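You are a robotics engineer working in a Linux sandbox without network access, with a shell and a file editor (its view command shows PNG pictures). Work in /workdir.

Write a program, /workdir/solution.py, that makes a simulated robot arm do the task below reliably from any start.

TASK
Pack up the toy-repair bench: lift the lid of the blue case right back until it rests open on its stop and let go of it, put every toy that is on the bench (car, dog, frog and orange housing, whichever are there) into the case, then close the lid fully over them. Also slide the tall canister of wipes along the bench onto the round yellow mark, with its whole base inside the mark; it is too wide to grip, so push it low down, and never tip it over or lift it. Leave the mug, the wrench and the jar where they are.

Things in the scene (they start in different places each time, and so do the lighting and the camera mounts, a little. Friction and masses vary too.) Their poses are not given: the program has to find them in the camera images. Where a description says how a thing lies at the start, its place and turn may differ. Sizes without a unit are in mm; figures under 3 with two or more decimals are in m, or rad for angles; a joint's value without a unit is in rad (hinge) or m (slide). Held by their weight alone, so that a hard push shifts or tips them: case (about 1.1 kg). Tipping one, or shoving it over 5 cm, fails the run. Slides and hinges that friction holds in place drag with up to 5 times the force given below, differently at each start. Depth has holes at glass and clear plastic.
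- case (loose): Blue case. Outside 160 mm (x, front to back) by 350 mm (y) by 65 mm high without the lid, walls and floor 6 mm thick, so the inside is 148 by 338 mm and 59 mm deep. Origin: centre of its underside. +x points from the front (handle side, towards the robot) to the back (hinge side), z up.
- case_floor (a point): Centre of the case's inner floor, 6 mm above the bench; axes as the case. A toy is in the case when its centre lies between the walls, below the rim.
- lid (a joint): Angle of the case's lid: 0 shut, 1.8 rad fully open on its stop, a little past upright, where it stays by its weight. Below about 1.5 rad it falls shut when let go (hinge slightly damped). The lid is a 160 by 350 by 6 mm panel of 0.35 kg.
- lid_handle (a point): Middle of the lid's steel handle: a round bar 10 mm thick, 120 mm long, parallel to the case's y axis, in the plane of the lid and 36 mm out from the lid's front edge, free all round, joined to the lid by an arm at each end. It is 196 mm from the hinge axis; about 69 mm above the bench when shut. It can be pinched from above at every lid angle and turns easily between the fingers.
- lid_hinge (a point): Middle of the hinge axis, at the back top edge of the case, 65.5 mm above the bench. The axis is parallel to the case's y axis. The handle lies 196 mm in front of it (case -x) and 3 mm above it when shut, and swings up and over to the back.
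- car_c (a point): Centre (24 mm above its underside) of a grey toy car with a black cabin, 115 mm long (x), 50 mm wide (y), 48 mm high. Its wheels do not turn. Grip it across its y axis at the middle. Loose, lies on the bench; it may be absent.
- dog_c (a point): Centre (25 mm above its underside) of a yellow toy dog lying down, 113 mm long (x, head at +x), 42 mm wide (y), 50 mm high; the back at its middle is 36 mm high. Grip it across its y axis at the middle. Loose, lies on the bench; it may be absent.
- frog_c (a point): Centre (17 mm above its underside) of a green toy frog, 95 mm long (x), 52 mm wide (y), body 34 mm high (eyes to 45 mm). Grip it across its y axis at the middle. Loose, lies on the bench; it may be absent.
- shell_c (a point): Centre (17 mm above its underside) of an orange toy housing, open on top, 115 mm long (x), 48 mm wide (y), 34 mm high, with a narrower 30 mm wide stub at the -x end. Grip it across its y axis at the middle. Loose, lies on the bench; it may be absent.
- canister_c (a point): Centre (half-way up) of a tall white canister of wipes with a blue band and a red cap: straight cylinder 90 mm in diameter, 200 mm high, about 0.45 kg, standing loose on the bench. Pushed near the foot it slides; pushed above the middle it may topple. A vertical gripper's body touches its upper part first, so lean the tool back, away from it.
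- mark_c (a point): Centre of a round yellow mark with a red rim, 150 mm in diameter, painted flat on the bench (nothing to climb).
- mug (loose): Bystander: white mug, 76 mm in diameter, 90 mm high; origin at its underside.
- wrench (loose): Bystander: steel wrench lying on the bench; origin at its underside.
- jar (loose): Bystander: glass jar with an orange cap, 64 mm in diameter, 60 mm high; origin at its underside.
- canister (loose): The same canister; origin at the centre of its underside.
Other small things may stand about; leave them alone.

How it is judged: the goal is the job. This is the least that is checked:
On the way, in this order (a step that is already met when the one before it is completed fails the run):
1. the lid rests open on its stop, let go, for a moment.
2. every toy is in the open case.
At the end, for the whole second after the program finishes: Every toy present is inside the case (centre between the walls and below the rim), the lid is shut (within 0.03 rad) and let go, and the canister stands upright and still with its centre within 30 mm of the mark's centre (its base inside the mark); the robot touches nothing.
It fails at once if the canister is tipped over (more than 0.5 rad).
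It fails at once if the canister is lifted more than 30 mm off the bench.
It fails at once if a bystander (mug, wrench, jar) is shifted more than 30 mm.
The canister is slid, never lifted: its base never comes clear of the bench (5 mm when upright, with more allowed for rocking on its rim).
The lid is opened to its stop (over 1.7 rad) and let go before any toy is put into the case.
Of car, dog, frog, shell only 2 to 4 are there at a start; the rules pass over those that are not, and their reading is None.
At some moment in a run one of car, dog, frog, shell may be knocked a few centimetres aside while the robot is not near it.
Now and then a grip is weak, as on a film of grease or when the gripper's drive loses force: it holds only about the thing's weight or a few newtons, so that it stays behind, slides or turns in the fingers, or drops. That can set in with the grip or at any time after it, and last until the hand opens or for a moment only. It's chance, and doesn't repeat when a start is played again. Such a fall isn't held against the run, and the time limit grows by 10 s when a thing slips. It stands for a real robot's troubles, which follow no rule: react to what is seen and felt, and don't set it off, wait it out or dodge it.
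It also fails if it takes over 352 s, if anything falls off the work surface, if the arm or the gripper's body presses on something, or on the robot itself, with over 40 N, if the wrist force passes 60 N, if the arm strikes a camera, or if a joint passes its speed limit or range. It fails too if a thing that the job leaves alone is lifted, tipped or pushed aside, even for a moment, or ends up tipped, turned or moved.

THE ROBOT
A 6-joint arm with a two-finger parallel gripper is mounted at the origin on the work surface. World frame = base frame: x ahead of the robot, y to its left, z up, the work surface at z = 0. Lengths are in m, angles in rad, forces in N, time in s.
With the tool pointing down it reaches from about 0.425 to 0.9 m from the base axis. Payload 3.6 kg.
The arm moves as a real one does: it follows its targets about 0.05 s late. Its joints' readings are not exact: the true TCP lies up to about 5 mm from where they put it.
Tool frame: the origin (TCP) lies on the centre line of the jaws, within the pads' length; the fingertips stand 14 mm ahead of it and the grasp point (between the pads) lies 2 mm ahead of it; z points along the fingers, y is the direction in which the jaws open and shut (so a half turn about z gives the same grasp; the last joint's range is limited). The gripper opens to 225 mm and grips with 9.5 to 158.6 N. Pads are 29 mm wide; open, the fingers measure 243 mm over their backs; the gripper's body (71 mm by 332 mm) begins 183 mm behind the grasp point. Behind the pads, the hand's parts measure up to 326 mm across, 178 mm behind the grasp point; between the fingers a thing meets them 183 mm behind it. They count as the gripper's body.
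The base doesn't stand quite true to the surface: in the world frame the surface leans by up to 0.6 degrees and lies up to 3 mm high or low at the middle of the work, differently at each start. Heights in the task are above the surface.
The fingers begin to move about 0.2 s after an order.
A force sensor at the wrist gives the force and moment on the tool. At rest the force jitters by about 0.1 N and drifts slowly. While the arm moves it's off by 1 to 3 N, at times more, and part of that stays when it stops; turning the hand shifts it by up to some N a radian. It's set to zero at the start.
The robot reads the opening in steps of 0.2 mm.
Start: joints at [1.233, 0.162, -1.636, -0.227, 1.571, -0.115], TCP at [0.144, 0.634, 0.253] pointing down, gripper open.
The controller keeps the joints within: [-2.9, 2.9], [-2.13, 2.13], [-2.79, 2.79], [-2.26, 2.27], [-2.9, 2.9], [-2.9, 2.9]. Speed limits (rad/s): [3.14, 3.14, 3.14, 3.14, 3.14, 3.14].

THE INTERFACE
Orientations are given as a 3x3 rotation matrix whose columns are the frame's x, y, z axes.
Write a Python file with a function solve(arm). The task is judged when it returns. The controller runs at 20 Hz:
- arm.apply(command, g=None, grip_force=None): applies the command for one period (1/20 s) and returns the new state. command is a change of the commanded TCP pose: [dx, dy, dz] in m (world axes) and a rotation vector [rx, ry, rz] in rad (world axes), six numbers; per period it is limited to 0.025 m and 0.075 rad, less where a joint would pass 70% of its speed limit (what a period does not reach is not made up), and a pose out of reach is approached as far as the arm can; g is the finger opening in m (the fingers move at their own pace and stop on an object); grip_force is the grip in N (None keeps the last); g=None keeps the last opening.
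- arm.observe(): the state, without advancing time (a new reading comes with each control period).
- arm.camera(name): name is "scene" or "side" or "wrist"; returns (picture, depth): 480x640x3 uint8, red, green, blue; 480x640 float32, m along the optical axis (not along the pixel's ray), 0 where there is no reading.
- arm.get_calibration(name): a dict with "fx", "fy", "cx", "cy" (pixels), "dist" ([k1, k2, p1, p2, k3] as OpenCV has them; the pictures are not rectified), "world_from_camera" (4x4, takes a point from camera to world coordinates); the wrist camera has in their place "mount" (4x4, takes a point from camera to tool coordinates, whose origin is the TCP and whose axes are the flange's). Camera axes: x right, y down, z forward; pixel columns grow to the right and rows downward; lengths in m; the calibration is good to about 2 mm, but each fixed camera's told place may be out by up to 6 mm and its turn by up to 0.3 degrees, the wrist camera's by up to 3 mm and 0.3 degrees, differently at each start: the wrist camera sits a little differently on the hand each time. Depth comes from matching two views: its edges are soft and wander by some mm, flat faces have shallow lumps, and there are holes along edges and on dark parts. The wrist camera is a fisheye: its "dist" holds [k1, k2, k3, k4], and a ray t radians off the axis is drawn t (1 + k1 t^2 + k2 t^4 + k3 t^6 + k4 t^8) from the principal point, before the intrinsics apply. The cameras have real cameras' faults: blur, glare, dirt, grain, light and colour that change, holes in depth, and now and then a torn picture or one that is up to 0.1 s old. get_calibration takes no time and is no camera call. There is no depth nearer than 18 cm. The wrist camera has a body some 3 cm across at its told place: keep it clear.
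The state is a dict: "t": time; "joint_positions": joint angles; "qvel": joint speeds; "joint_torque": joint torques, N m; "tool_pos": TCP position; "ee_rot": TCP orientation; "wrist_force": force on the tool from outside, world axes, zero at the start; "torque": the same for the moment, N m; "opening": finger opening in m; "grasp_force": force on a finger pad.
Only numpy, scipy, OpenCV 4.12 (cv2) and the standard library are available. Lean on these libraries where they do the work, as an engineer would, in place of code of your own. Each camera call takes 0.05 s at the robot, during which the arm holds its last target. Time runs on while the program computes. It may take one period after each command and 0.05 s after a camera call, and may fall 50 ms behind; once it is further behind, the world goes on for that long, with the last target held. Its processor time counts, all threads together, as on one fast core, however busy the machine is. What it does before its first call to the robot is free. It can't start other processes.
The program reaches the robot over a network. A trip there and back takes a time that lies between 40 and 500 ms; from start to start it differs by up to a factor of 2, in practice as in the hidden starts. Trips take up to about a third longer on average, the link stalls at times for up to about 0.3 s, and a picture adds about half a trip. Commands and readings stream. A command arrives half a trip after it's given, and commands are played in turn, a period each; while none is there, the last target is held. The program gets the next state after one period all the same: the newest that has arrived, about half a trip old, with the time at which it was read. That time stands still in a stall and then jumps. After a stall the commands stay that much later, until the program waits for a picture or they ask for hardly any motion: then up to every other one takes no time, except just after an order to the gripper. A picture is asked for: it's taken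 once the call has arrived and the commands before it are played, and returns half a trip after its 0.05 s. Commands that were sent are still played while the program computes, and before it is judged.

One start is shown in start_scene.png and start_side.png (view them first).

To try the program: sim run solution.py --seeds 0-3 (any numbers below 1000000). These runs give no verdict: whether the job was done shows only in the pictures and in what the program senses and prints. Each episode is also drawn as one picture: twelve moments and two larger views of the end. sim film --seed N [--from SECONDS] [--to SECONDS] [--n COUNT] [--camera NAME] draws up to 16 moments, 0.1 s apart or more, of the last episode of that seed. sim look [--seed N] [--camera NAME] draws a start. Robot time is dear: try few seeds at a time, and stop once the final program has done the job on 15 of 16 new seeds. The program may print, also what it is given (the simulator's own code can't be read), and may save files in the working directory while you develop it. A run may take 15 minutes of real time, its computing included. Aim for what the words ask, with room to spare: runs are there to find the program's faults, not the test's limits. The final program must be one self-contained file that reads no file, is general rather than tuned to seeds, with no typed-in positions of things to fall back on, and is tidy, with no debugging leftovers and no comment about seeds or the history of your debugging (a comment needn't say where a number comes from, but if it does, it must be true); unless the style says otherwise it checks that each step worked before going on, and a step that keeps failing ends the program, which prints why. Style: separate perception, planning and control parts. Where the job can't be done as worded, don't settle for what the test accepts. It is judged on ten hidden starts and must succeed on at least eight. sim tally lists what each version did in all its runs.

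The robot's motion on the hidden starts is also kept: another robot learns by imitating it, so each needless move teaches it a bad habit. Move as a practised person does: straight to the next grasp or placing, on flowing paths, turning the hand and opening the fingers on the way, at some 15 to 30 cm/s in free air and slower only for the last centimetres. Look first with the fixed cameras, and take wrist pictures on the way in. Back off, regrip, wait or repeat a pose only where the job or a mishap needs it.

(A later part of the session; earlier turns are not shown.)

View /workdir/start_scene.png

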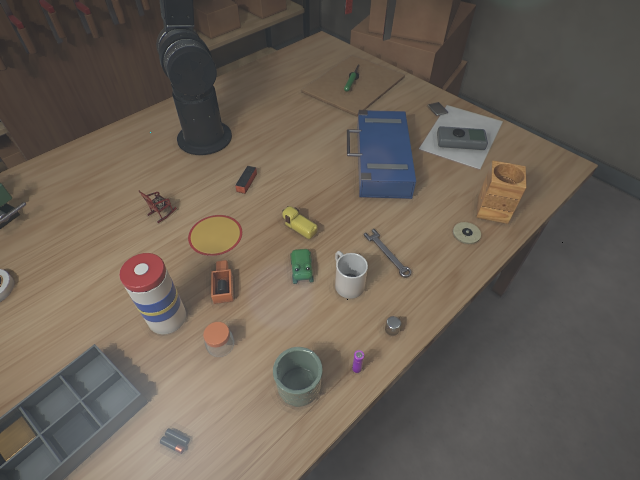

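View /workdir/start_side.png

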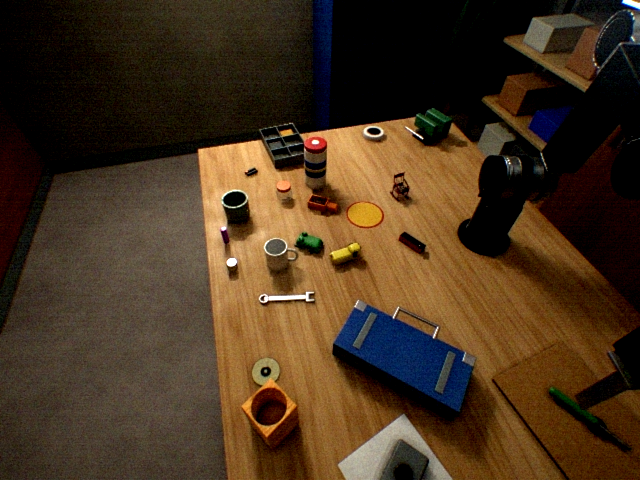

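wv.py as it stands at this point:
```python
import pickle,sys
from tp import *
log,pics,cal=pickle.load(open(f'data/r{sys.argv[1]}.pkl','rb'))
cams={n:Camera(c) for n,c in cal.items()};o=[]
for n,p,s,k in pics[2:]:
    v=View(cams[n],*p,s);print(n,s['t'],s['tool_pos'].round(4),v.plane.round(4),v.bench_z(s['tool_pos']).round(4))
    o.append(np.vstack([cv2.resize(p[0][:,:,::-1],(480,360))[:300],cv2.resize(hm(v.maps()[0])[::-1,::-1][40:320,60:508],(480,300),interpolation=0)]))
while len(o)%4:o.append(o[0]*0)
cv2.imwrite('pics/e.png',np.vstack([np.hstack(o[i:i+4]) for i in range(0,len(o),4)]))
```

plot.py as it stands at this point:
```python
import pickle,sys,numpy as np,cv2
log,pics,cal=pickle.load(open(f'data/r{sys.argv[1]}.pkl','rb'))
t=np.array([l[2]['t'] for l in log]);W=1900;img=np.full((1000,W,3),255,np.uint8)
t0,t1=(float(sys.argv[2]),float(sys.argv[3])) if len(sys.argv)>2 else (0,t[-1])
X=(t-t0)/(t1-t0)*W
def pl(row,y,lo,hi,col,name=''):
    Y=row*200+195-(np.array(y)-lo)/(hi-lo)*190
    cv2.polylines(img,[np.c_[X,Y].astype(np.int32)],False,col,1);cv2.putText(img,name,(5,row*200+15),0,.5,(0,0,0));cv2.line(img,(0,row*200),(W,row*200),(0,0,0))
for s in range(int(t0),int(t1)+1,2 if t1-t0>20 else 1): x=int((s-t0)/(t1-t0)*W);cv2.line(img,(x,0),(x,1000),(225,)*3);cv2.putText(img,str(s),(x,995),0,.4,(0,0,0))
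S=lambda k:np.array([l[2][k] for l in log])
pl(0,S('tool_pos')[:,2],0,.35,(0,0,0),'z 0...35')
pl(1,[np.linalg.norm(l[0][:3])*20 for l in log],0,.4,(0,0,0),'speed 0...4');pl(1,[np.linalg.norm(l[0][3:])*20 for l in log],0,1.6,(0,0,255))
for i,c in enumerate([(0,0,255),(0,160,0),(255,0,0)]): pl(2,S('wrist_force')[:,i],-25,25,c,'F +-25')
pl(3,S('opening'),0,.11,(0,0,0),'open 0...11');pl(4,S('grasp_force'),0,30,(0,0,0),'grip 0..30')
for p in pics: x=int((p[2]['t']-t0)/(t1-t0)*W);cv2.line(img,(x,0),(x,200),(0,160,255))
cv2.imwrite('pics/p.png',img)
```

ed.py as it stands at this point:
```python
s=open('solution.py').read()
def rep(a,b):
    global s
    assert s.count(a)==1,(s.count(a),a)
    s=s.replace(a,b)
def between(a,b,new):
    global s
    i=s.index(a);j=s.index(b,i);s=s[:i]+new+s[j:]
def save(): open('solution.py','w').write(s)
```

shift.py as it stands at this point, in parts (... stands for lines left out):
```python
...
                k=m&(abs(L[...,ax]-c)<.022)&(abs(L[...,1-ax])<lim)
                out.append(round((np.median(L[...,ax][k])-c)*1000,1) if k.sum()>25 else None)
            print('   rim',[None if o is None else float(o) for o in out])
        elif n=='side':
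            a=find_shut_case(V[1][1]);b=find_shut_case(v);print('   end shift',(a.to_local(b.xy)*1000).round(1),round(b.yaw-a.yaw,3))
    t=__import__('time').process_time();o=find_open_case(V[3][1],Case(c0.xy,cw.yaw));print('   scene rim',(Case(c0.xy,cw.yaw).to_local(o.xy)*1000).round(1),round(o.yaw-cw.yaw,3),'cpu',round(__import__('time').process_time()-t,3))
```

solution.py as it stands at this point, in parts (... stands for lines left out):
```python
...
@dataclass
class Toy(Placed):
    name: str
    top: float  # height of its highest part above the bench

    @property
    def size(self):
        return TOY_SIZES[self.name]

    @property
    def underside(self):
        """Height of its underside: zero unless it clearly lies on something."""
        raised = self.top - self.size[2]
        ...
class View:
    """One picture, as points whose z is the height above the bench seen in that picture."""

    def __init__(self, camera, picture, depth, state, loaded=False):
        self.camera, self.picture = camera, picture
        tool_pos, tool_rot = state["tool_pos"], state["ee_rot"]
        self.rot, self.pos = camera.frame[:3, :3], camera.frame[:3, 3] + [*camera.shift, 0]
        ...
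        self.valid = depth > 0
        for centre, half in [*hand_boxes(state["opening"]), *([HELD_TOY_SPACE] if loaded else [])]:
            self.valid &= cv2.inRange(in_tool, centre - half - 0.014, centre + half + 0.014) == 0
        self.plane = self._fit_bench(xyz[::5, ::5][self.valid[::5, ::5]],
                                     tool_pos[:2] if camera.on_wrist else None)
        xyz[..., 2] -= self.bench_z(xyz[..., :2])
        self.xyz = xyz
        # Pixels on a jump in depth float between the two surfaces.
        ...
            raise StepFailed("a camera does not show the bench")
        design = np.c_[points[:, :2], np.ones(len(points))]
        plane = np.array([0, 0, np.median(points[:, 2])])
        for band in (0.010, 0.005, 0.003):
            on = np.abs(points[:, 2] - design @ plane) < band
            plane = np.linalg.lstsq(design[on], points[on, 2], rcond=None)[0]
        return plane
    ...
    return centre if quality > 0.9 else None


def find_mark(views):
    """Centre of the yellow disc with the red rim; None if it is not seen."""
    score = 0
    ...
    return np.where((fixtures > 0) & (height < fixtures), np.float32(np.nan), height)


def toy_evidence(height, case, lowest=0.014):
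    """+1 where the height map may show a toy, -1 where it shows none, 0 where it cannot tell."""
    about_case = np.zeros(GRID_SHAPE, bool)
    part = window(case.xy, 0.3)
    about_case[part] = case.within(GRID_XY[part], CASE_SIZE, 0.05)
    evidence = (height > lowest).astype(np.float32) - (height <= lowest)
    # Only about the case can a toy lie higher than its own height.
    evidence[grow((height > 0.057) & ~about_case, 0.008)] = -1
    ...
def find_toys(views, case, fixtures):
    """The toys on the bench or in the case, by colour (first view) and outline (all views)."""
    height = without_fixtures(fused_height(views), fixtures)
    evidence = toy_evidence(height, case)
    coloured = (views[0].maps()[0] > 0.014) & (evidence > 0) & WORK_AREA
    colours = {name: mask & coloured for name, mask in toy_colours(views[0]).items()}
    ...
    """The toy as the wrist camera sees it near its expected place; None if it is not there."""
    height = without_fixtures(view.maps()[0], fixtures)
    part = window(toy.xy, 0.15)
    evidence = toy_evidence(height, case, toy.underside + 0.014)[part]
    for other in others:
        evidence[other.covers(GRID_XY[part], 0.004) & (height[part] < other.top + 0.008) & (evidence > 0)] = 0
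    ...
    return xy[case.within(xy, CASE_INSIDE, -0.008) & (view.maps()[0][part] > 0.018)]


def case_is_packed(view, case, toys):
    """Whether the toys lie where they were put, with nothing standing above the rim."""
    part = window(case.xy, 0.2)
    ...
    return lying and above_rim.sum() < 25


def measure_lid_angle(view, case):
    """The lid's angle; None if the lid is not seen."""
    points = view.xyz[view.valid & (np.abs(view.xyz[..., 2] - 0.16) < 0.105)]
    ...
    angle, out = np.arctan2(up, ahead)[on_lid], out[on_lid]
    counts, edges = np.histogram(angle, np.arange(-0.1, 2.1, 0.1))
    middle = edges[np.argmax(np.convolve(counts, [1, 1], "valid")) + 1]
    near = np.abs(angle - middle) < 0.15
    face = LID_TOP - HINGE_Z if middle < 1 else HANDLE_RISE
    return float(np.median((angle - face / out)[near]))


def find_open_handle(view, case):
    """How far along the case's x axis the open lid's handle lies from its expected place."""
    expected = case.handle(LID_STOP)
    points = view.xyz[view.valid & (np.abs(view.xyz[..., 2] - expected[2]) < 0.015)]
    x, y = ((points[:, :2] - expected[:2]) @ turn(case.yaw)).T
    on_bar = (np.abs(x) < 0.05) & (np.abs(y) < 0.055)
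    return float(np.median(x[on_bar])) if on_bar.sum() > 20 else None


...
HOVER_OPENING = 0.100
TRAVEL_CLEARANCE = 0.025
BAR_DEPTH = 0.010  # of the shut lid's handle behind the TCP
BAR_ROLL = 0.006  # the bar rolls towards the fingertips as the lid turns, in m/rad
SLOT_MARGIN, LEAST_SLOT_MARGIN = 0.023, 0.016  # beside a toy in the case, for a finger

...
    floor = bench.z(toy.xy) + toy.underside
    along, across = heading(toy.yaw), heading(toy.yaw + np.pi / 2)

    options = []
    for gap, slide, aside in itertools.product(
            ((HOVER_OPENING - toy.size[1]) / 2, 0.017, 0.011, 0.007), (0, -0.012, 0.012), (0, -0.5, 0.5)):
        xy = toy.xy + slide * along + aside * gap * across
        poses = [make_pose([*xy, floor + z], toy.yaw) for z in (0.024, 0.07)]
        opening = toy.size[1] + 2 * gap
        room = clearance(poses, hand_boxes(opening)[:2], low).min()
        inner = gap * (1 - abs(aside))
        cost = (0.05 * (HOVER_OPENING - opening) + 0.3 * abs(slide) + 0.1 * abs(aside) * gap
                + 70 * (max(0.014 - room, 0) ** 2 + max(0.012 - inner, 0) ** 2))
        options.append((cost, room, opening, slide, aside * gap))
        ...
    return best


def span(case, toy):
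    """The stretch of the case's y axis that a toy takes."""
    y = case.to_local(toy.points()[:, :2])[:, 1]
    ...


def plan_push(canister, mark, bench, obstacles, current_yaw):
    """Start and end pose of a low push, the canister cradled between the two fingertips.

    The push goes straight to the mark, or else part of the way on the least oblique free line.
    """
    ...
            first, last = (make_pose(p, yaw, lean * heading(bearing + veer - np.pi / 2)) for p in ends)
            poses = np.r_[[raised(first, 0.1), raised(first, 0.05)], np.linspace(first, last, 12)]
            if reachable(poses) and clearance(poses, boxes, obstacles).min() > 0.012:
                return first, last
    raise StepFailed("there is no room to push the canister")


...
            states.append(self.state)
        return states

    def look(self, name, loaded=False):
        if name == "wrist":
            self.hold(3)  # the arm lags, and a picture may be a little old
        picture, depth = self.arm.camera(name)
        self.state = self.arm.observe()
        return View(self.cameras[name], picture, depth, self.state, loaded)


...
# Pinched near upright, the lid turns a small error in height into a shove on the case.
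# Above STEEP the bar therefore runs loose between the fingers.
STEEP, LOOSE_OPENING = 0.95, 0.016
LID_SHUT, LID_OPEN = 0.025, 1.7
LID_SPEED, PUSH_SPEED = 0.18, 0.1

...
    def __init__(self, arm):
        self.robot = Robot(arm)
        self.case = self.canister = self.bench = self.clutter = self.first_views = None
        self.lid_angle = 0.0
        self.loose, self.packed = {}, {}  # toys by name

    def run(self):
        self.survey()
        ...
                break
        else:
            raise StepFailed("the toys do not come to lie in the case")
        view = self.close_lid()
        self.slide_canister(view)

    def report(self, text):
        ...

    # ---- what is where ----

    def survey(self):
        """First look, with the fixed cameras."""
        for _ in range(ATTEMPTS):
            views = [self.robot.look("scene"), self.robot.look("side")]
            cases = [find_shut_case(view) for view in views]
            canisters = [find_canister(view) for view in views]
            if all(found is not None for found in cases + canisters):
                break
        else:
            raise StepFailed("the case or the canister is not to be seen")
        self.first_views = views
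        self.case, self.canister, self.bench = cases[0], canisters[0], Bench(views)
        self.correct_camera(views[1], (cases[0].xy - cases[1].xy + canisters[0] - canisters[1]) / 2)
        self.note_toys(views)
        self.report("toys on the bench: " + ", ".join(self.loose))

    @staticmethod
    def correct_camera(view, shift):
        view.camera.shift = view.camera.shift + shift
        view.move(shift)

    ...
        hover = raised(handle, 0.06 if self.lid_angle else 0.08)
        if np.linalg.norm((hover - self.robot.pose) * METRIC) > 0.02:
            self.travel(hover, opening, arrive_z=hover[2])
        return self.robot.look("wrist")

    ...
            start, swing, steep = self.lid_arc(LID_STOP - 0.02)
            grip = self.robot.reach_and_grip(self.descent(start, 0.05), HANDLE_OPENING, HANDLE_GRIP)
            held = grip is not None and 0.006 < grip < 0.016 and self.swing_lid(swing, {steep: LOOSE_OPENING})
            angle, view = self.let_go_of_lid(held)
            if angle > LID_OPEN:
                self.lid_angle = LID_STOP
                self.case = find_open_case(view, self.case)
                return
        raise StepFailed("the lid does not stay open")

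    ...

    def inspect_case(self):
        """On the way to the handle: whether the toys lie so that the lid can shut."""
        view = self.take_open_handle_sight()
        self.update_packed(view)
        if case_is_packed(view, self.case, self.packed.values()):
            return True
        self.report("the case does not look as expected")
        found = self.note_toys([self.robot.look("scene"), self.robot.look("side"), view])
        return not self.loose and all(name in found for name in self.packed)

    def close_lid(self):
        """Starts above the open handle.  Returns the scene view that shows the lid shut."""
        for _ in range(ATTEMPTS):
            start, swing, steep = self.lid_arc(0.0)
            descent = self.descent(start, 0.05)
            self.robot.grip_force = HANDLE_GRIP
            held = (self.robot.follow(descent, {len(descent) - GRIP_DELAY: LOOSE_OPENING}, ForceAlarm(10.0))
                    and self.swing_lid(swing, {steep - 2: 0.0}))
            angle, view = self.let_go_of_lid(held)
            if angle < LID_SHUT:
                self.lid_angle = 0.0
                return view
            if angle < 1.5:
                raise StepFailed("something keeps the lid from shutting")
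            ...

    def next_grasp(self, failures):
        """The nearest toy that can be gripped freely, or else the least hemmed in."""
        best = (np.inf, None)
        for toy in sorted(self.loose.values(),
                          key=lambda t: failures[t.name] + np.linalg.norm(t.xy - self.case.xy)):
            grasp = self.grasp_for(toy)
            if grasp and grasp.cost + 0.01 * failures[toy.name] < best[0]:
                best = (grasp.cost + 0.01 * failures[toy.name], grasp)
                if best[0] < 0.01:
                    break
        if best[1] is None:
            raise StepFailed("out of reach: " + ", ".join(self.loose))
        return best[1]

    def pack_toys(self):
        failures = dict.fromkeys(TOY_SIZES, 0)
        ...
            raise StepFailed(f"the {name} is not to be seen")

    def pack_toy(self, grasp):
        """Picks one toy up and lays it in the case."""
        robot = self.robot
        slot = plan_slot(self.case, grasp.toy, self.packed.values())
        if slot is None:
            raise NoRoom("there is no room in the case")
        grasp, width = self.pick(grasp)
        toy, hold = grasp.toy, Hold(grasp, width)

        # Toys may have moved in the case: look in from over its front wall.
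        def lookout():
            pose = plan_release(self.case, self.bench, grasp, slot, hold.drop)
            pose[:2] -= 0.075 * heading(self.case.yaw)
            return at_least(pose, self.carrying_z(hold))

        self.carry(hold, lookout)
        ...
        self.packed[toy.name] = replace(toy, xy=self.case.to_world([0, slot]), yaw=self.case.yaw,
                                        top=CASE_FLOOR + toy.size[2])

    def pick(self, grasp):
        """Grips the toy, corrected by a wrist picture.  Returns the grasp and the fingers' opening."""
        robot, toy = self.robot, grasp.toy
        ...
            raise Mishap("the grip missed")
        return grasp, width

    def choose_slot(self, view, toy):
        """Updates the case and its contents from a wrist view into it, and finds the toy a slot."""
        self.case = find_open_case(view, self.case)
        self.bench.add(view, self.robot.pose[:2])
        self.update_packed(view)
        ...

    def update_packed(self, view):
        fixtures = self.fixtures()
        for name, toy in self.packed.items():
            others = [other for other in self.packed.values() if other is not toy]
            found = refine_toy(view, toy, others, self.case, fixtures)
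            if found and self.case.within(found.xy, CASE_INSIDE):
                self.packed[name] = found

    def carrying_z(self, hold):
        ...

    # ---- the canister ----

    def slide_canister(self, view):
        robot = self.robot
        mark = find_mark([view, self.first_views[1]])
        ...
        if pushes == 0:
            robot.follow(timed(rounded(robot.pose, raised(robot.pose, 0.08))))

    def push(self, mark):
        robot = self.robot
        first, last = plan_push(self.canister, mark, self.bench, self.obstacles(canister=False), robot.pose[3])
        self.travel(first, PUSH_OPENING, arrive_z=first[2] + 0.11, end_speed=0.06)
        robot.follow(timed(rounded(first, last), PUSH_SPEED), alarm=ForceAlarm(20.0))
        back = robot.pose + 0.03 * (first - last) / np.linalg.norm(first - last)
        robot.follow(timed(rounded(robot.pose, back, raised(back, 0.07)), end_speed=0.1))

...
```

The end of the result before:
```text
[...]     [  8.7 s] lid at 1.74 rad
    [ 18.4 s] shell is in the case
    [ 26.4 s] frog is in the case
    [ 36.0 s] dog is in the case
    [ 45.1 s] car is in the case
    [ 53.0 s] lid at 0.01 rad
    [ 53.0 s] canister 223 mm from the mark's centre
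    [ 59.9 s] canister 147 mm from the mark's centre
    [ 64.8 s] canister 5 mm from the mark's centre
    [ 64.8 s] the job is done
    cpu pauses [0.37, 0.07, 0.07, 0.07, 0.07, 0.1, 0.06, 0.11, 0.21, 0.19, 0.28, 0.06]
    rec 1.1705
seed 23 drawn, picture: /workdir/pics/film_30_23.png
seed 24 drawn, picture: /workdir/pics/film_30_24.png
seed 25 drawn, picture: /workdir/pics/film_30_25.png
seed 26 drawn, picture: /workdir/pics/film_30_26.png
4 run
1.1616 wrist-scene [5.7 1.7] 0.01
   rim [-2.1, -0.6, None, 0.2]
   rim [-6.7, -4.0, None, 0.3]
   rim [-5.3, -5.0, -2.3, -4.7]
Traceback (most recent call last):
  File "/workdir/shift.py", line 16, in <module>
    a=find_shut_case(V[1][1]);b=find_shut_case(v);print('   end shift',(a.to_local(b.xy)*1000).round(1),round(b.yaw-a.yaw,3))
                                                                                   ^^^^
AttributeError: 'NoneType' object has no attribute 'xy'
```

```bash
cd /workdir; sed -i "s/elif n=='side':/elif n=='side' and v is V[-1][1]:/" shift.py; python3 shift.py 1.1616 1.1667 1.1728 1.1705; python3 wv.py 1.1667; python3 plot.py 1.1667
```

View /workdir/pics/e.png

View /workdir/pics/p.png

```text
1.1616 wrist-scene [5.7 1.7] 0.01
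   rim [-2.1, -0.6, None, 0.2]
   rim [-6.7, -4.0, None, 0.3]
   rim [-5.3, -5.0, -2.3, -4.7]
   rim [-5.1, -4.6, -2.2, -3.0]
   rim [-7.3, -7.4, -0.2, 0.2]
   rim [-8.0, -6.0, 5.1, None]
   end shift [-1.5  2. ] 0.016
   scene rim [-12.9   3.3] 0.05 cpu 0.007
1.1667 wrist-scene [4.5 9. ] 0.012
   rim [-1.0, -0.6, -0.9, None]
   rim [0.8, 2.4, None, -0.3]
   rim [-0.6, -2.5, -4.1, -5.5]
   rim [-0.2, -0.9, -0.6, -1.8]
   rim [-0.4, 0.3, -4.1, None]
   scene rim [-6.9  3.2] -0.017 cpu 0.006
1.1728 wrist-scene [5.7 7.1] 0.017
   rim [-6.4, -6.5, 4.8, None]
   rim [-7.0, -6.1, None, 4.9]
   rim [-7.9, -7.3, 2.2, None]
   rim [-6.4, -7.0, 5.7, 4.3]
   rim [-8.3, -9.3, 4.0, 3.0]
   rim [-6.7, -8.0, 4.7, 3.8]
   rim [None, -8.8, 2.9, None]
   rim [-7.8, -8.1, 3.9, 2.5]
   rim [-3.7, -2.1, 6.5, None]
   end shift [-3.4  2.1] 0.022
   scene rim [-3.3  5.6] -0.005 cpu 0.006
1.1705 wrist-scene [ 3.2 -5.1] 0.008
   rim [-9.6, -9.7, 4.1, None]
   rim [-11.2, -8.4, None, 3.0]
   rim [-10.9, -11.2, 0.5, 0.6]
   rim [-10.3, -10.4, 3.1, 1.4]
   rim [-7.8, -9.3, -2.6, None]
   rim [-9.8, -11.0, 2.2, 1.1]
   rim [-11.5, -11.8, 1.2, 0.4]
   rim [-10.7, -11.3, 1.4, 0.1]
   rim [-7.0, -6.1, 8.7, None]
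   end shift [-4.8 -0.6] 0.014
   scene rim [-4.6  1.8] 0.001 cpu 0.005
wrist 4.4917 [0.4167 0.1417 0.1393] [ 0.0052  0.0091 -0.002 ] 0.0014
scene 9.35 [0.5825 0.3212 0.2612] [ 0.0061  0.0051 -0.0035] 0.0017
wrist 12.425 [ 0.4623 -0.0268  0.1367] [ 0.0126  0.0272 -0.005 ] 0.0001
wrist 17.3333 [0.3492 0.2648 0.1404] [ 0.0294  0.0166 -0.0105] 0.0041
wrist 22.1 [ 0.5872 -0.0968  0.1365] [ 0.0079  0.0129 -0.0022] 0.0011
wrist 27.125 [0.4061 0.2189 0.1417] [ 0.0163  0.0159 -0.0068] 0.0033
scene 29.325 [0.4613 0.268  0.0374] [ 0.0056  0.0048 -0.0033] 0.0006
wrist 32.6333 [0.5858 0.3241 0.3212] [ 0.0089  0.0135 -0.0039] 0.0057
scene 33.0833 [0.5859 0.3241 0.3214] [ 0.0056  0.0052 -0.0032] 0.0018
side 33.5833 [0.5859 0.3242 0.3214] [ 0.0079  0.0048 -0.0037] 0.0025
scene 37.7417 [0.4129 0.1461 0.0617] [ 0.0063  0.0046 -0.0037] -0.0005
side 44.8583 [ 0.4451 -0.2744  0.0973] [ 0.0077  0.0046 -0.0036] -0.0014
scene 45.3 [ 0.4467 -0.2733  0.0986] [ 0.0062  0.0049 -0.0037] -0.0022
```

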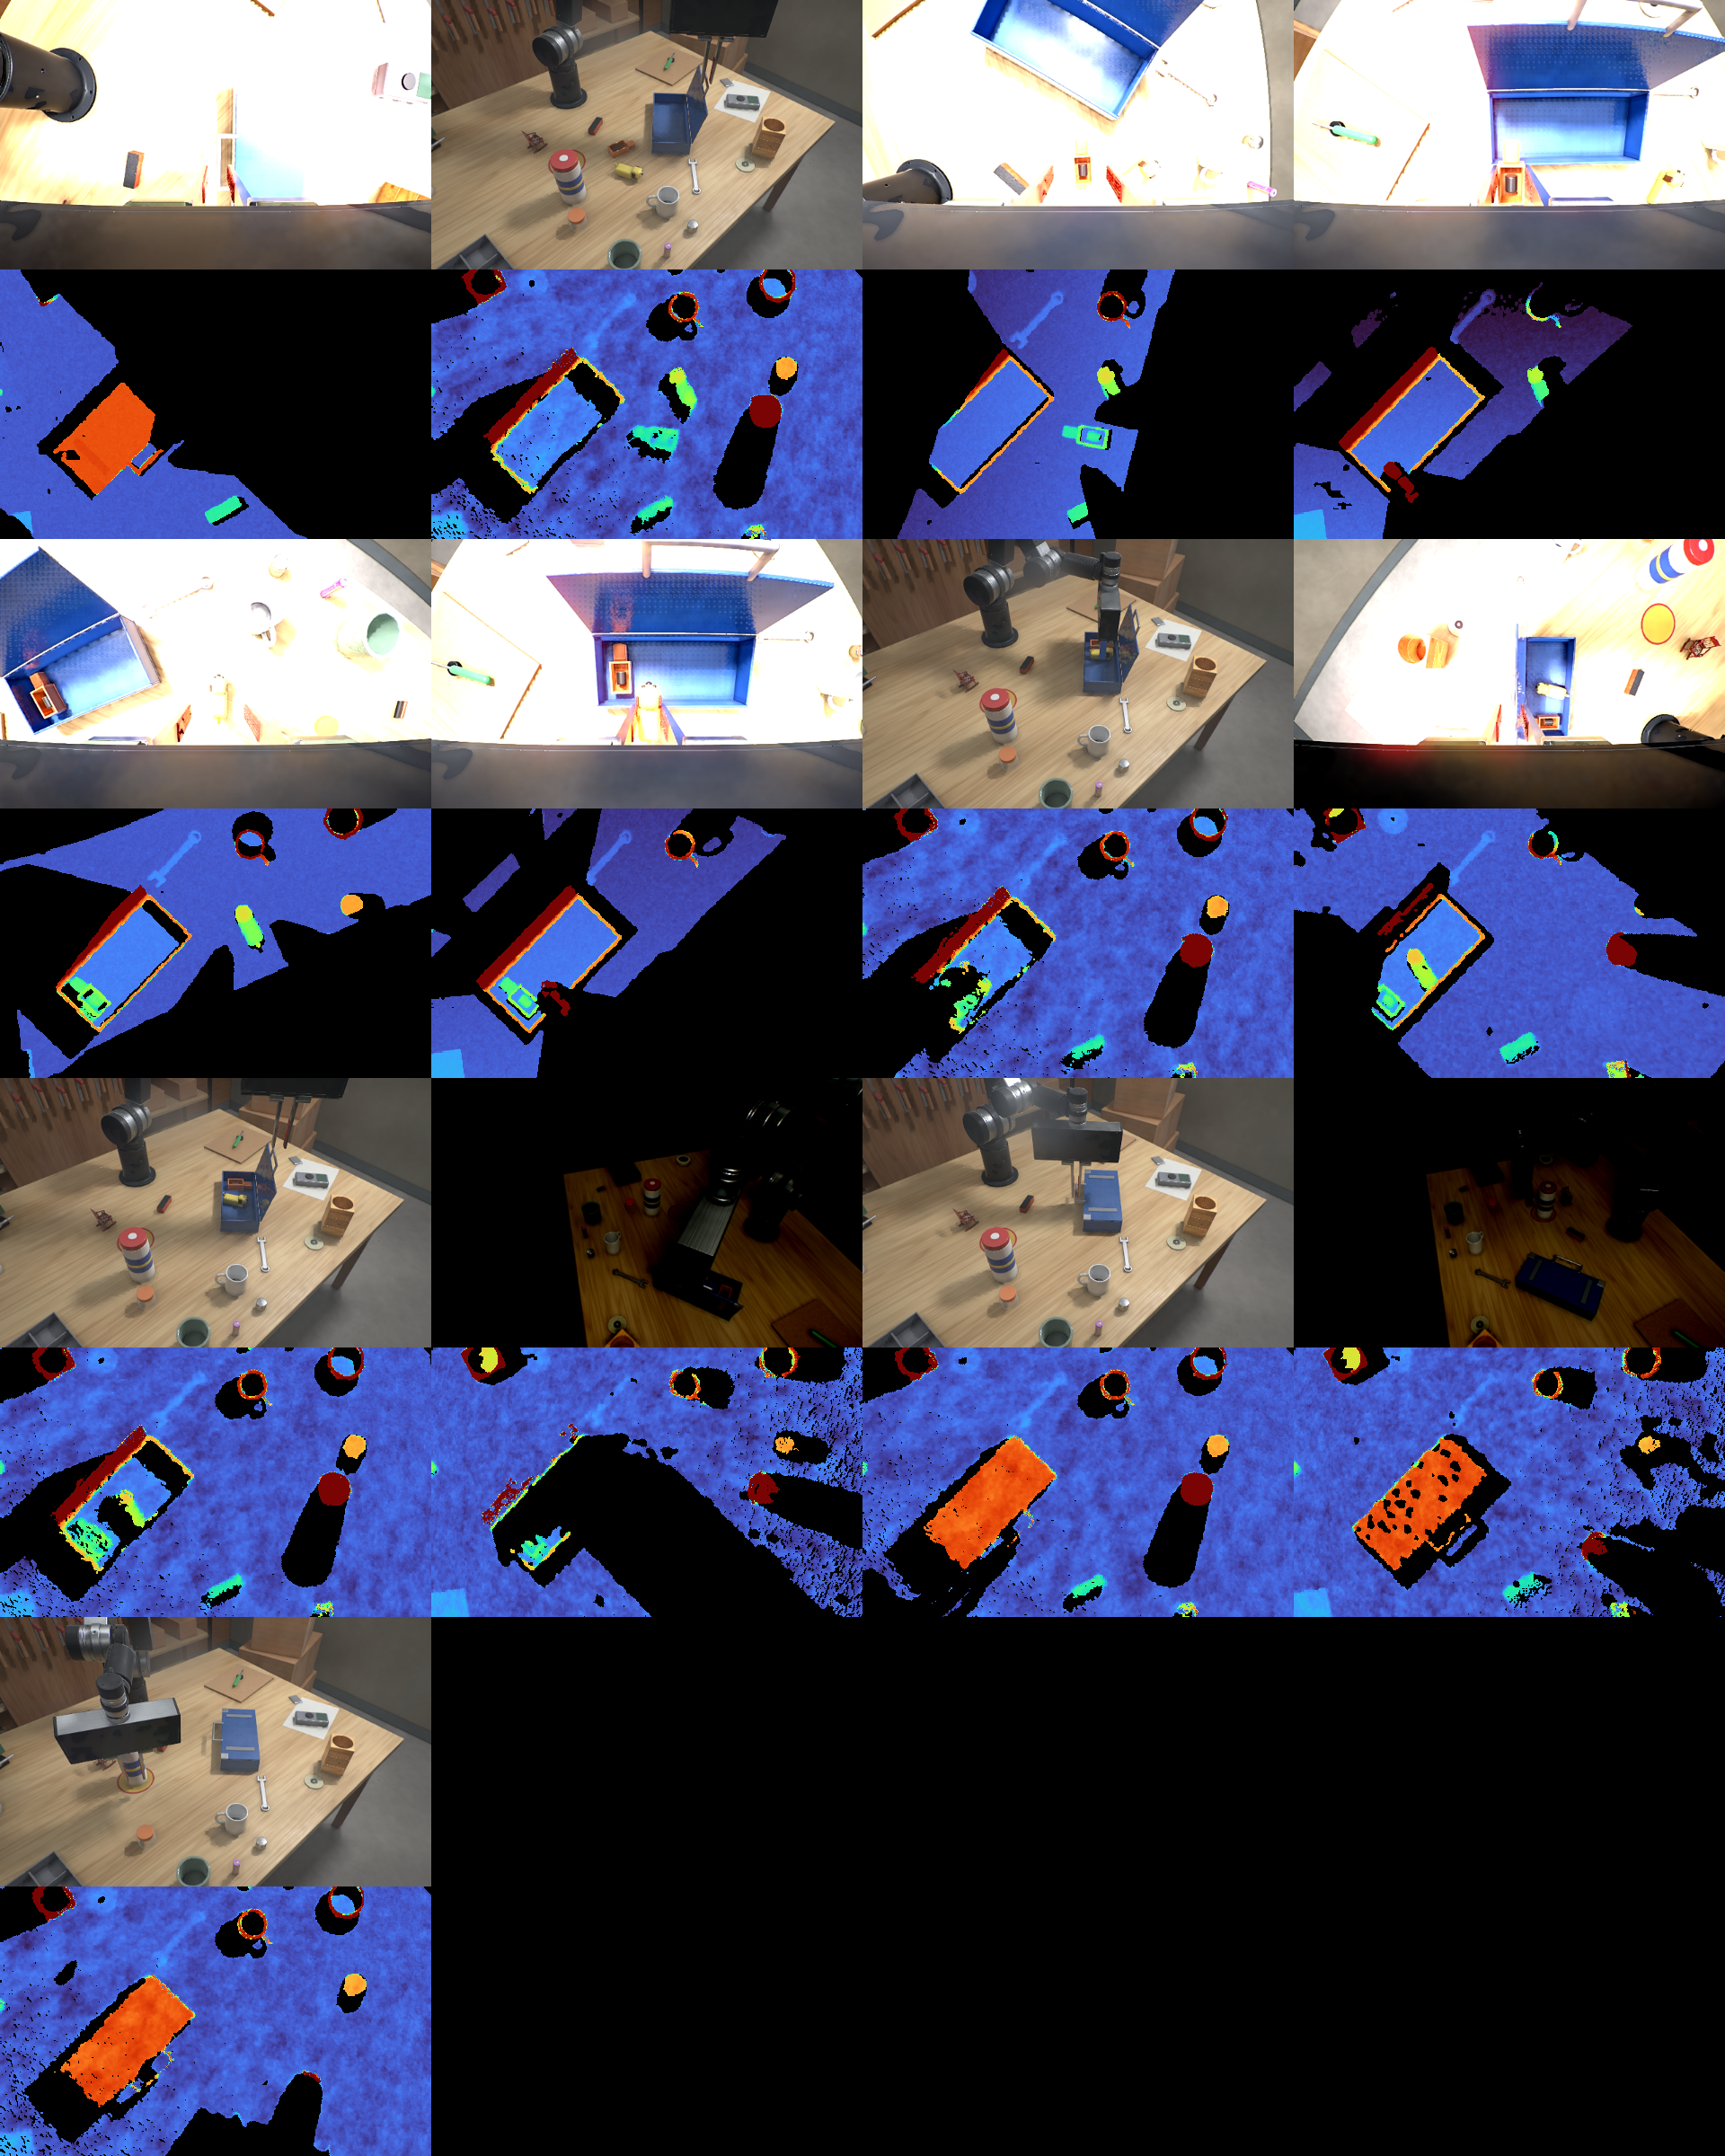

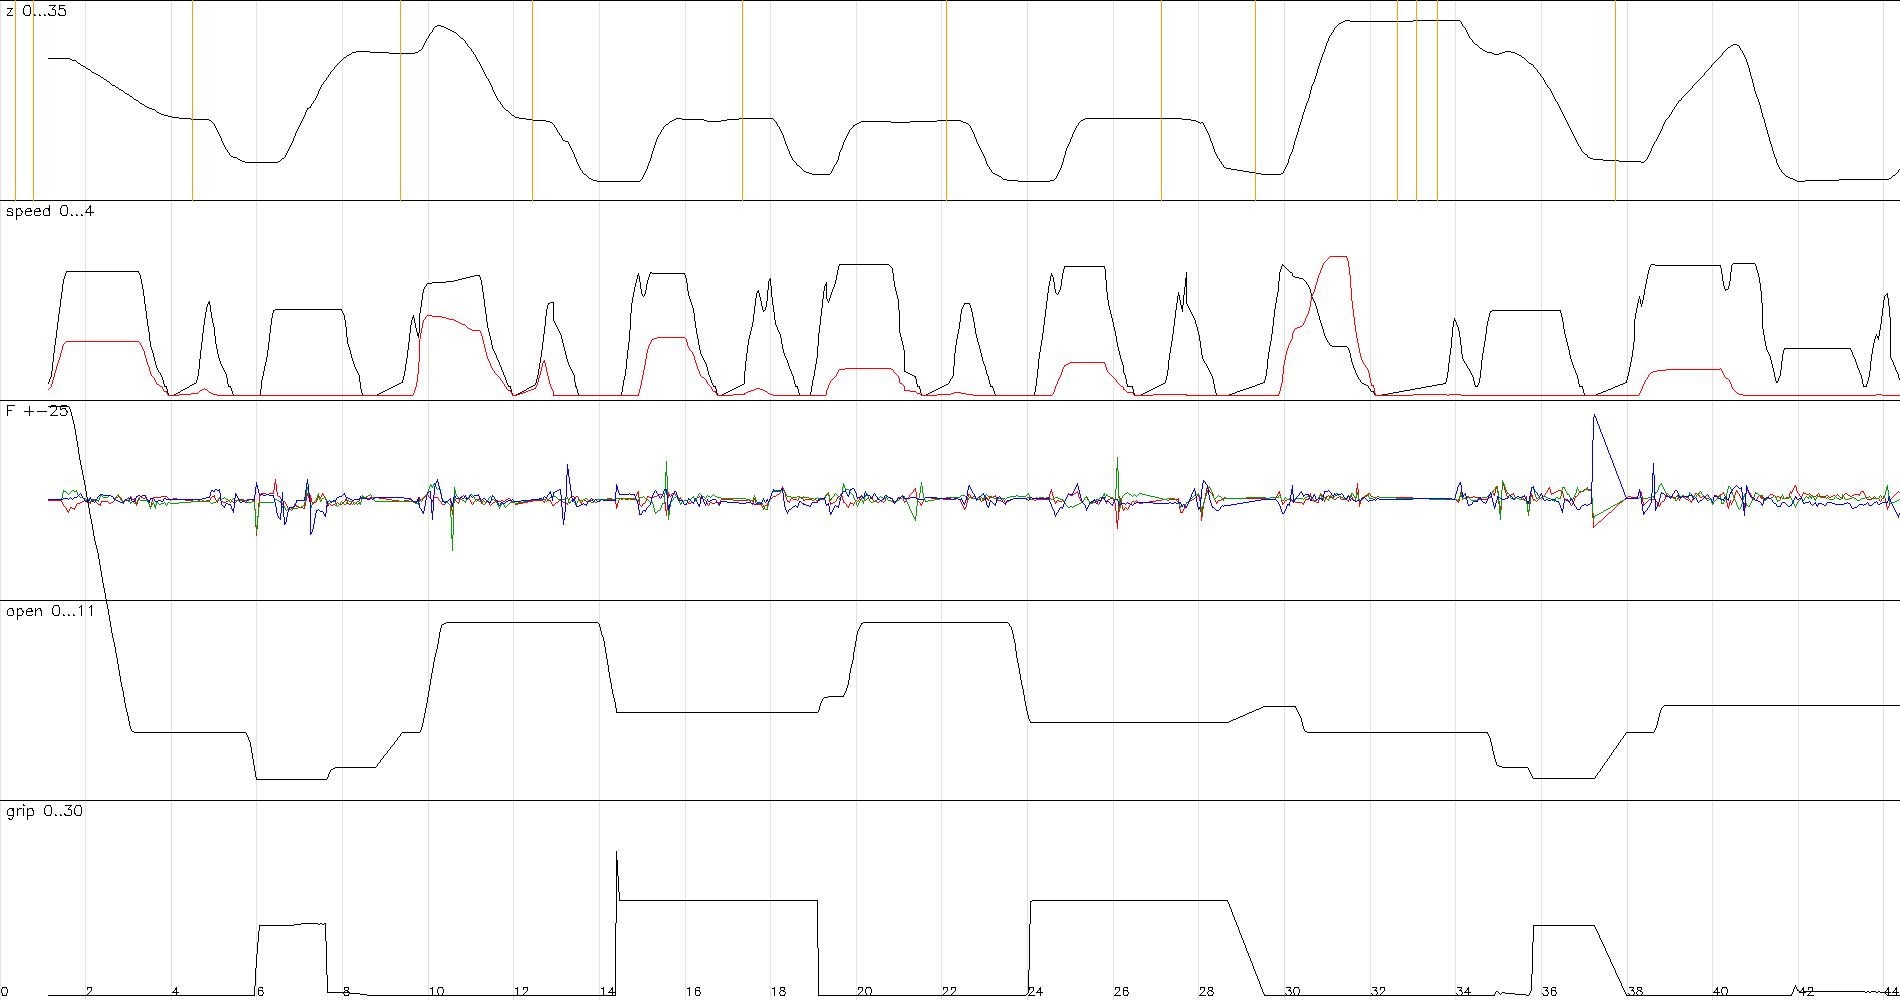

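```bash
cd /workdir; cat > edit5.py <<'E'
from ed import *
rep('BAR_ROLL = 0.006','BAR_ROLL = 0.004')
rep('state, loaded=False):\n        self.camera','state, case=None, loaded=False):\n        self.camera')
between('        self.plane = self._fit_bench','        xyz[..., 2] -=','''        sample = xyz[::5, ::5][self.valid[::5, ::5]]
        if case:  # its floor is easily taken for the bench
            sample = sample[~case.within(sample[:, :2], CASE_SIZE, 0.01)]
        self.plane = self._fit_bench(sample, tool_pos[:2] if camera.on_wrist else None)
''')
rep('''        for band in (0.010, 0.005, 0.003):
''','''        for band in (0.008, 0.005, 0.003) + (() if near is None else (0.002, 0.0015)):
''')
rep('def look(self, name, loaded=False):','def look(self, name, case=None, loaded=False):')
rep('depth, self.state, loaded)','depth, self.state, case, loaded)')
import ed
ed.s=ed.s.replace('self.robot.look(','self.look(').replace('robot.look(','self.look(')
rep('''    def survey(self):''','''    def look(self, camera, loaded=False):
        return self.robot.look(camera, self.case, loaded)

    def survey(self):''')
between('            cases = [find_shut_case(view)','        self.note_toys(views)','''            cases = [find_shut_case(view) for view in views]
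            canisters = [find_canister(view) for view in views]
            if cases[0] is not None and canisters[0] is not None:
                break
        else:
            raise StepFailed("the case or the canister is not to be seen")
        self.first_views = views
        self.case, self.canister, self.bench = cases[0], canisters[0], Bench(views)
        offsets = [cases[0].xy - cases[1].xy] if cases[1] else []
        if canisters[1] is not None:
            offsets.append(canisters[0] - canisters[1])
        offsets = [offset for offset in offsets if np.linalg.norm(offset) < 0.04]
        if offsets:
            self.correct_camera(views[1], np.mean(offsets, axis=0))
''')
rep('''def find_mark(views):''','''def refine_canister(views, near):
    """Centre of the standing canister, from its wall near the expected place; None if not seen."""
    wall = np.concatenate([view.xyz[view.solid & (np.abs(view.xyz[..., 2] - 0.12) < 0.055)][:, :2]
                           for view in views])
    wall = wall[np.linalg.norm(wall - near, axis=1) < CANISTER_RADIUS + 0.04]
    if len(wall) < 120:
        return None
    fit = optimize.least_squares(lambda centre: np.linalg.norm(wall - centre, axis=1) - CANISTER_RADIUS,
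                                 near, loss="cauchy", f_scale=0.004, max_nfev=20)
    return fit.x if np.mean(np.abs(fit.fun) < 0.006) > 0.6 else None


def find_mark(views):''')
between('    near = np.abs(angle - middle)','def find_open_handle','''    near = np.abs(angle - middle) < 0.15
    if middle < 1:
        return float(np.median((angle - (LID_TOP - HINGE_Z) / out)[near]))
    # The slope of a steep lid does not depend on where exactly the hinge is.
    panel = (np.abs(ahead * np.sin(middle) - up * np.cos(middle)) < 0.025) & (np.abs(y) < 0.155)
    panel &= (up > 0.02) & (up < 0.145)
    along_up, along_ahead = cv2.fitLine(np.c_[up, ahead][panel].astype(np.float32) * 1000,
                                        cv2.DIST_HUBER, 0, 0.01, 0.001)[:2, 0]
    return float(np.arctan2(along_up, along_ahead) % np.pi)


''')
rep('''                self.case = find_open_case(view, self.case)
                return''','''                return''')
rep('''            angle, view = self.let_go_of_lid(held)
            if angle > LID_OPEN''','''            angle, _ = self.let_go_of_lid(held)
            if angle > LID_OPEN''')
rep('self.lid_arc(0.0)','self.lid_arc(0.015)')
rep('def toy_evidence(height, case, lowest=0.014):','def toy_evidence(height, case):')
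rep('(height > lowest).astype(np.float32) - (height <= lowest)','(height > 0.014).astype(np.float32) - (height <= 0.014)')
rep('toy_evidence(height, case, toy.underside + 0.014)','toy_evidence(height, case)')
between('def case_is_packed','def measure_lid_angle','''def bare_share(view, toy):
    """How much of the toy's place, as far as this view shows it, is bare."""
    part = window(toy.xy, 0.07)
    height = view.maps()[0][part][toy.covers(GRID_XY[part])]
    return np.sum(height <= 0.02) / max(np.isfinite(height).sum(), 100)


def case_is_packed(view, case, toys):
    """Whether the toys lie where they are thought to, with nothing standing above the rim."""
    part = window(case.xy, 0.2)
    above_rim = case.within(GRID_XY[part], CASE_INSIDE, -0.012) & (view.maps()[0][part] > CASE_RIM)
    return above_rim.sum() < 25 and all(bare_share(view, toy) < 0.7 for toy in toys)


''')
rep('''        for name, toy in self.packed.items():
            others''','''        for toy in sorted(self.packed.values(), key=lambda t: -bare_share(view, t)):
            others''')
rep('self.packed[name] = found','self.packed[toy.name] = found')
rep('''        view = self.take_open_handle_sight()
        self.update_packed(view)
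''','''        view = self.take_open_handle_sight()
        self.late_views = [view]
        self.update_packed(view)
''')
rep('''        self.lid_angle = 0.0
        self.loose''','''        self.late_views = []  # taken with the toys off the bench
        self.lid_angle = 0.0
        self.loose''')
rep('''        view = self.close_lid()
        self.slide_canister(view)''','''        self.close_lid()
        self.slide_canister()''')
rep('''"""Starts above the open handle.  Returns the scene view that shows the lid shut."""''','''"""Starts from above the open lid's handle."""''')
rep('''                self.lid_angle = 0.0
                return view''','''                self.lid_angle = 0.0
                self.late_views.append(view)
                return''')
between('    def slide_canister','    def push(self','''    def slide_canister(self):
        mark = find_mark([*self.late_views, self.first_views[1]])
        if mark is None:
            raise StepFailed("the yellow mark is not to be seen")
        self.locate_canister(self.late_views[-1:])
        for pushes in itertools.count():
            miss = np.linalg.norm(mark - self.canister)
            self.report(f"canister {1000 * miss:.0f} mm from the mark's centre")
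            if miss < 0.016:
                break
            if pushes > ATTEMPTS:
                raise StepFailed("the canister does not get onto the mark")
            self.push(mark)
            self.locate_canister([self.look("side")])
        if pushes == 0:
            self.robot.follow(timed(rounded(self.robot.pose, raised(self.robot.pose, 0.08))))

    def locate_canister(self, views):
        """Finds the canister in these views, or else in further ones."""
        for camera in ("scene", "side", "wrist", None):
            cap = find_canister(views[-1])
            found = refine_canister(views, self.canister) if cap is None else cap
            if found is not None:
                self.canister = found
                return
            if camera:
                views = [*views, self.look(camera)]
        raise StepFailed("the canister is not seen standing")

''')
rep('''        back = robot.pose + 0.03 * (first''','''        self.canister = goal + (robot.pose - last)[:2]
        back = robot.pose + 0.03 * (first''')
rep('''        first, last = plan_push(self.canister, mark, self.bench, self.obstacles(canister=False), robot.pose[3])''',
'''        obstacles = self.obstacles(canister=False)
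        first, last, goal = plan_push(self.canister, mark, self.bench, obstacles, robot.pose[3])''')
rep('return first, last\n','return first, last, end\n')
rep('''Start and end pose of a low push, the canister cradled between the two fingertips.
''','''First and last pose of a low push with the canister cradled between the two fingertips,
    and the place where it ends up.
''')
# wedged toys
rep('''    top: float  # height of its highest part above the bench

    @property
    def size(self):
        return TOY_SIZES[self.name]
''','''    top: float  # height of its highest part above the bench
    endwise: bool = False  # described with its x axis across it, for a grip on its two ends

    @property
    def size(self):
        length, width, height = TOY_SIZES[self.name]
        return (width, length, height) if self.endwise else (length, width, height)
''')
rep('''            ((HOVER_OPENING - toy.size[1]) / 2, 0.017, 0.011, 0.007), (0, -0.012, 0.012), (0, -0.5, 0.5)):
''','''            (widest, 0.017, 0.011, 0.007), toy.size[0] * np.array([0, -0.1, 0.1, -0.2, 0.2]), (0, -0.5, 0.5)):
''')
rep('''    options = []
    for gap, slide''','''    options = []
    widest = max((HOVER_OPENING - toy.size[1]) / 2, 0.02)
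    for gap, slide''')
rep('0.05 * (HOVER_OPENING - opening)','0.1 * (widest - gap)')
rep('''def span(case, toy):''','''def plan_pull_clear(toy, bench, obstacles):
    """The least sideways shift that leaves room for the fingers beside a toy; None if there is none."""
    boxes = np.r_[hand_boxes(toy.size[1] + 0.03)[:2], [[[0, 0, -0.005], np.array(toy.size) / 2]]]
    for distance in (0.03, -0.03, 0.05, -0.05, 0.08, -0.08):
        shift = distance * heading(toy.yaw + np.pi / 2)
        pose = make_pose(bench.lift([*(toy.xy + shift), 0.024]), toy.yaw)
        if np.linalg.norm(pose[:2]) > 0.42 and clearance(pose, boxes, obstacles)[0] > 0.008:
            return shift
    return None


def span(case, toy):''')
between('        slot = plan_slot(self.case, grasp.toy','        # Toys may have moved','''        slot = plan_slot(self.case, grasp.toy, self.packed.values())
        if slot is None:
            raise NoRoom("there is no room in the case")
        toy, view = self.sight(grasp)
        grasp = self.grasp_for(toy, view)
        if grasp is None or grasp.room < LEAST_ROOM:
            self.pull_clear(toy, view)
            raise Mishap("it had to be pulled clear first")
        hold = self.grip(grasp)

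''')
rep('''        """Picks one toy up and lays it in the case."""
        robot = self.robot
''','''        """Picks one toy up and lays it in the case."""
''')
between('    def pick(self, grasp):','    def choose_slot','''    def sight(self, grasp):
        """Goes above the toy.  Returns it as the wrist camera finds it, and that view."""
        toy = grasp.toy
        self.travel(at_least(raised(grasp.pose, 0.08), self.above(toy.xy, HOVER_HEIGHT)), HOVER_OPENING)
        view = self.look("wrist")
        self.bench.add(view, toy.xy)
        toy = refine_toy(view, toy, self.toys(toy.name), self.case, self.fixtures())
        if toy is None:
            raise Mishap("it is not where it was")
        self.loose[toy.name] = toy
        return toy, view

    def grip(self, grasp):
        width = self.robot.reach_and_grip(self.descent(grasp.pose, 0.085), grasp.opening, TOY_GRIP)
        if width is None or abs(width - grasp.toy.size[1]) > 0.018:
            self.robot.release(grasp.opening)
            raise Mishap("the grip missed")
        return Hold(grasp, width)

    def pull_clear(self, toy, view):
        """Moves a toy that lies too close to something, gripping it by its ends."""
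        grasp = self.grasp_for(replace(toy, yaw=toy.yaw + np.pi / 2, endwise=True), view)
        shift = plan_pull_clear(toy, self.bench, self.obstacles(toy, wrist_view=view))
        if grasp is None or grasp.room < LEAST_ROOM or shift is None:
            raise Mishap("there is no room for the fingers")
        self.travel(at_least(grasp.pose, self.robot.pose[2]), grasp.opening)
        hold = self.grip(grasp)
        self.set_down(hold, lambda: grasp.pose + [*shift, hold.drop - toy.underside, 0, 0, 0])

''')
rep('LID_SHUT, LID_OPEN =','LEAST_ROOM = 0.003  # between the hand and other things, at a grasp\nLID_SHUT, LID_OPEN =')
between('        best = (np.inf, None)\n        for toy in sorted','        if best[1] is None','''        best = (np.inf, None)
        for toy in sorted(self.loose.values(), key=lambda t: np.linalg.norm(t.xy - self.case.xy)):
            grasp = self.grasp_for(toy)
            if grasp is None:
                continue
            cost = grasp.cost + 0.05 * max(failures[toy.name] - 1, 0)
            # A toy that is in the case's way comes before the rest.
            if cost < 0.012 or self.case.within(toy.xy, CASE_SIZE):
                return grasp
            if cost < best[0]:
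                best = (cost, grasp)
''')
save()
E
python3 edit5.py
cat > chk.py <<'E'
import pickle,sys,glob
from solution import *
for f in sys.argv[1:] or sorted(glob.glob('data/r*.pkl')):
    log,pics,cal=pickle.load(open(f,'rb'))
    cams={n:Camera(c) for n,c in cal.items()};c0=find_shut_case(View(cams['scene'],*pics[0][1],pics[0][2]))
    V=[(n,View(cams[n],*p,s,c0),s) for n,p,s,k in pics]
    print(f,'lid',round(measure_lid_angle(V[3][1],c0),3),'bench',[round(float(v.bench_z(s['tool_pos']))*1000,1) for n,v,s in V if n=='wrist'])
    hi=[v for n,v,s in V if n=='wrist' and s['tool_pos'][2]>.29]
    if hi:
        sc=[v for n,v,s in V if n=='scene'][-1]
        print('   mark',find_mark([hi[0]]),find_mark([sc]),find_mark([V[1][1]]),find_mark([hi[0],sc,V[1][1]]))
        m=find_mark([hi[0],sc,V[1][1]])
        print('   can',[(find_canister(v),refine_canister([v],m)) for n,v,s in V[-2:]])
E
python3 chk.py
```

```text
data/r1.1616.pkl lid 1.8 bench [3.4, 4.1, 3.7, 5.5, 5.1, 3.7, 4.0]
   mark [ 0.3975 -0.205 ] [ 0.3975 -0.205 ] [ 0.4   -0.215] [ 0.3975 -0.2075]
   can [(array([ 0.3125, -0.325 ]), None), (array([ 0.4025, -0.2075]), array([ 0.39780877, -0.20947793]))]
data/r1.1650.pkl lid 1.687 bench [0.5, 2.0, 5.3, 4.2]
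data/r1.1667.pkl lid 1.801 bench [1.4, 0.7, 3.3, 1.0, 2.5, 5.5]
   mark [ 0.3775 -0.2425] [ 0.37   -0.2475] [ 0.3725 -0.255 ] [ 0.375  -0.2475]
   can [(None, array([ 0.37043163, -0.2484103 ])), (None, array([ 0.370089  , -0.24163866]))]
data/r1.1678.pkl lid 1.703 bench [4.2, 4.1, 2.8, 3.7]
data/r1.1705.pkl lid 1.809 bench [-0.5, -0.8, -1.1, -0.3, -0.9, 0.2, -0.8, 0.0, -1.6, -1.5]
   mark None [ 0.3925 -0.24  ] [ 0.3975 -0.245 ] [ 0.3925 -0.24  ]
   can [(array([ 0.5225, -0.32  ]), None), (array([ 0.4025, -0.2425]), array([ 0.3990768 , -0.24272215]))]
data/r1.1713.pkl lid 1.692 bench [2.1, 3.1, 1.8]
data/r1.1728.pkl lid 1.815 bench [3.0, 2.4, 3.1, 2.1, 3.1, 4.1, 2.5, 2.9, 2.3, 1.9]
   mark [ 0.385 -0.23 ] [ 0.38   -0.2375] [ 0.38 -0.23] [ 0.3825 -0.2325]
   can [(array([ 0.525 , -0.4025]), None), (array([ 0.3775, -0.2225]), array([ 0.37717735, -0.22462957]))]
data/r1.1745.pkl lid 1.712 bench [-1.1, 0.4, 1.6, 1.0, 2.0, 0.5]
   mark [ 0.395 -0.22 ] [ 0.385 -0.22 ] [ 0.39  -0.225] [ 0.39 -0.22]
   can [(array([ 0.4175, -0.465 ]), None), (array([ 0.39, -0.22]), array([ 0.38627879, -0.22363452]))]
data/r1.1761.pkl lid 1.723 bench [-1.4, -2.5, -2.1, -3.4, -2.9, 0.9]
   mark [ 0.37   -0.2525] [ 0.37   -0.2475] [ 0.385 -0.25 ] [ 0.37 -0.25]
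   can [(array([ 0.3875, -0.305 ]), array([ 0.46879826, -0.27728069])), (array([ 0.3875, -0.2475]), array([ 0.38351605, -0.24738031]))]
```

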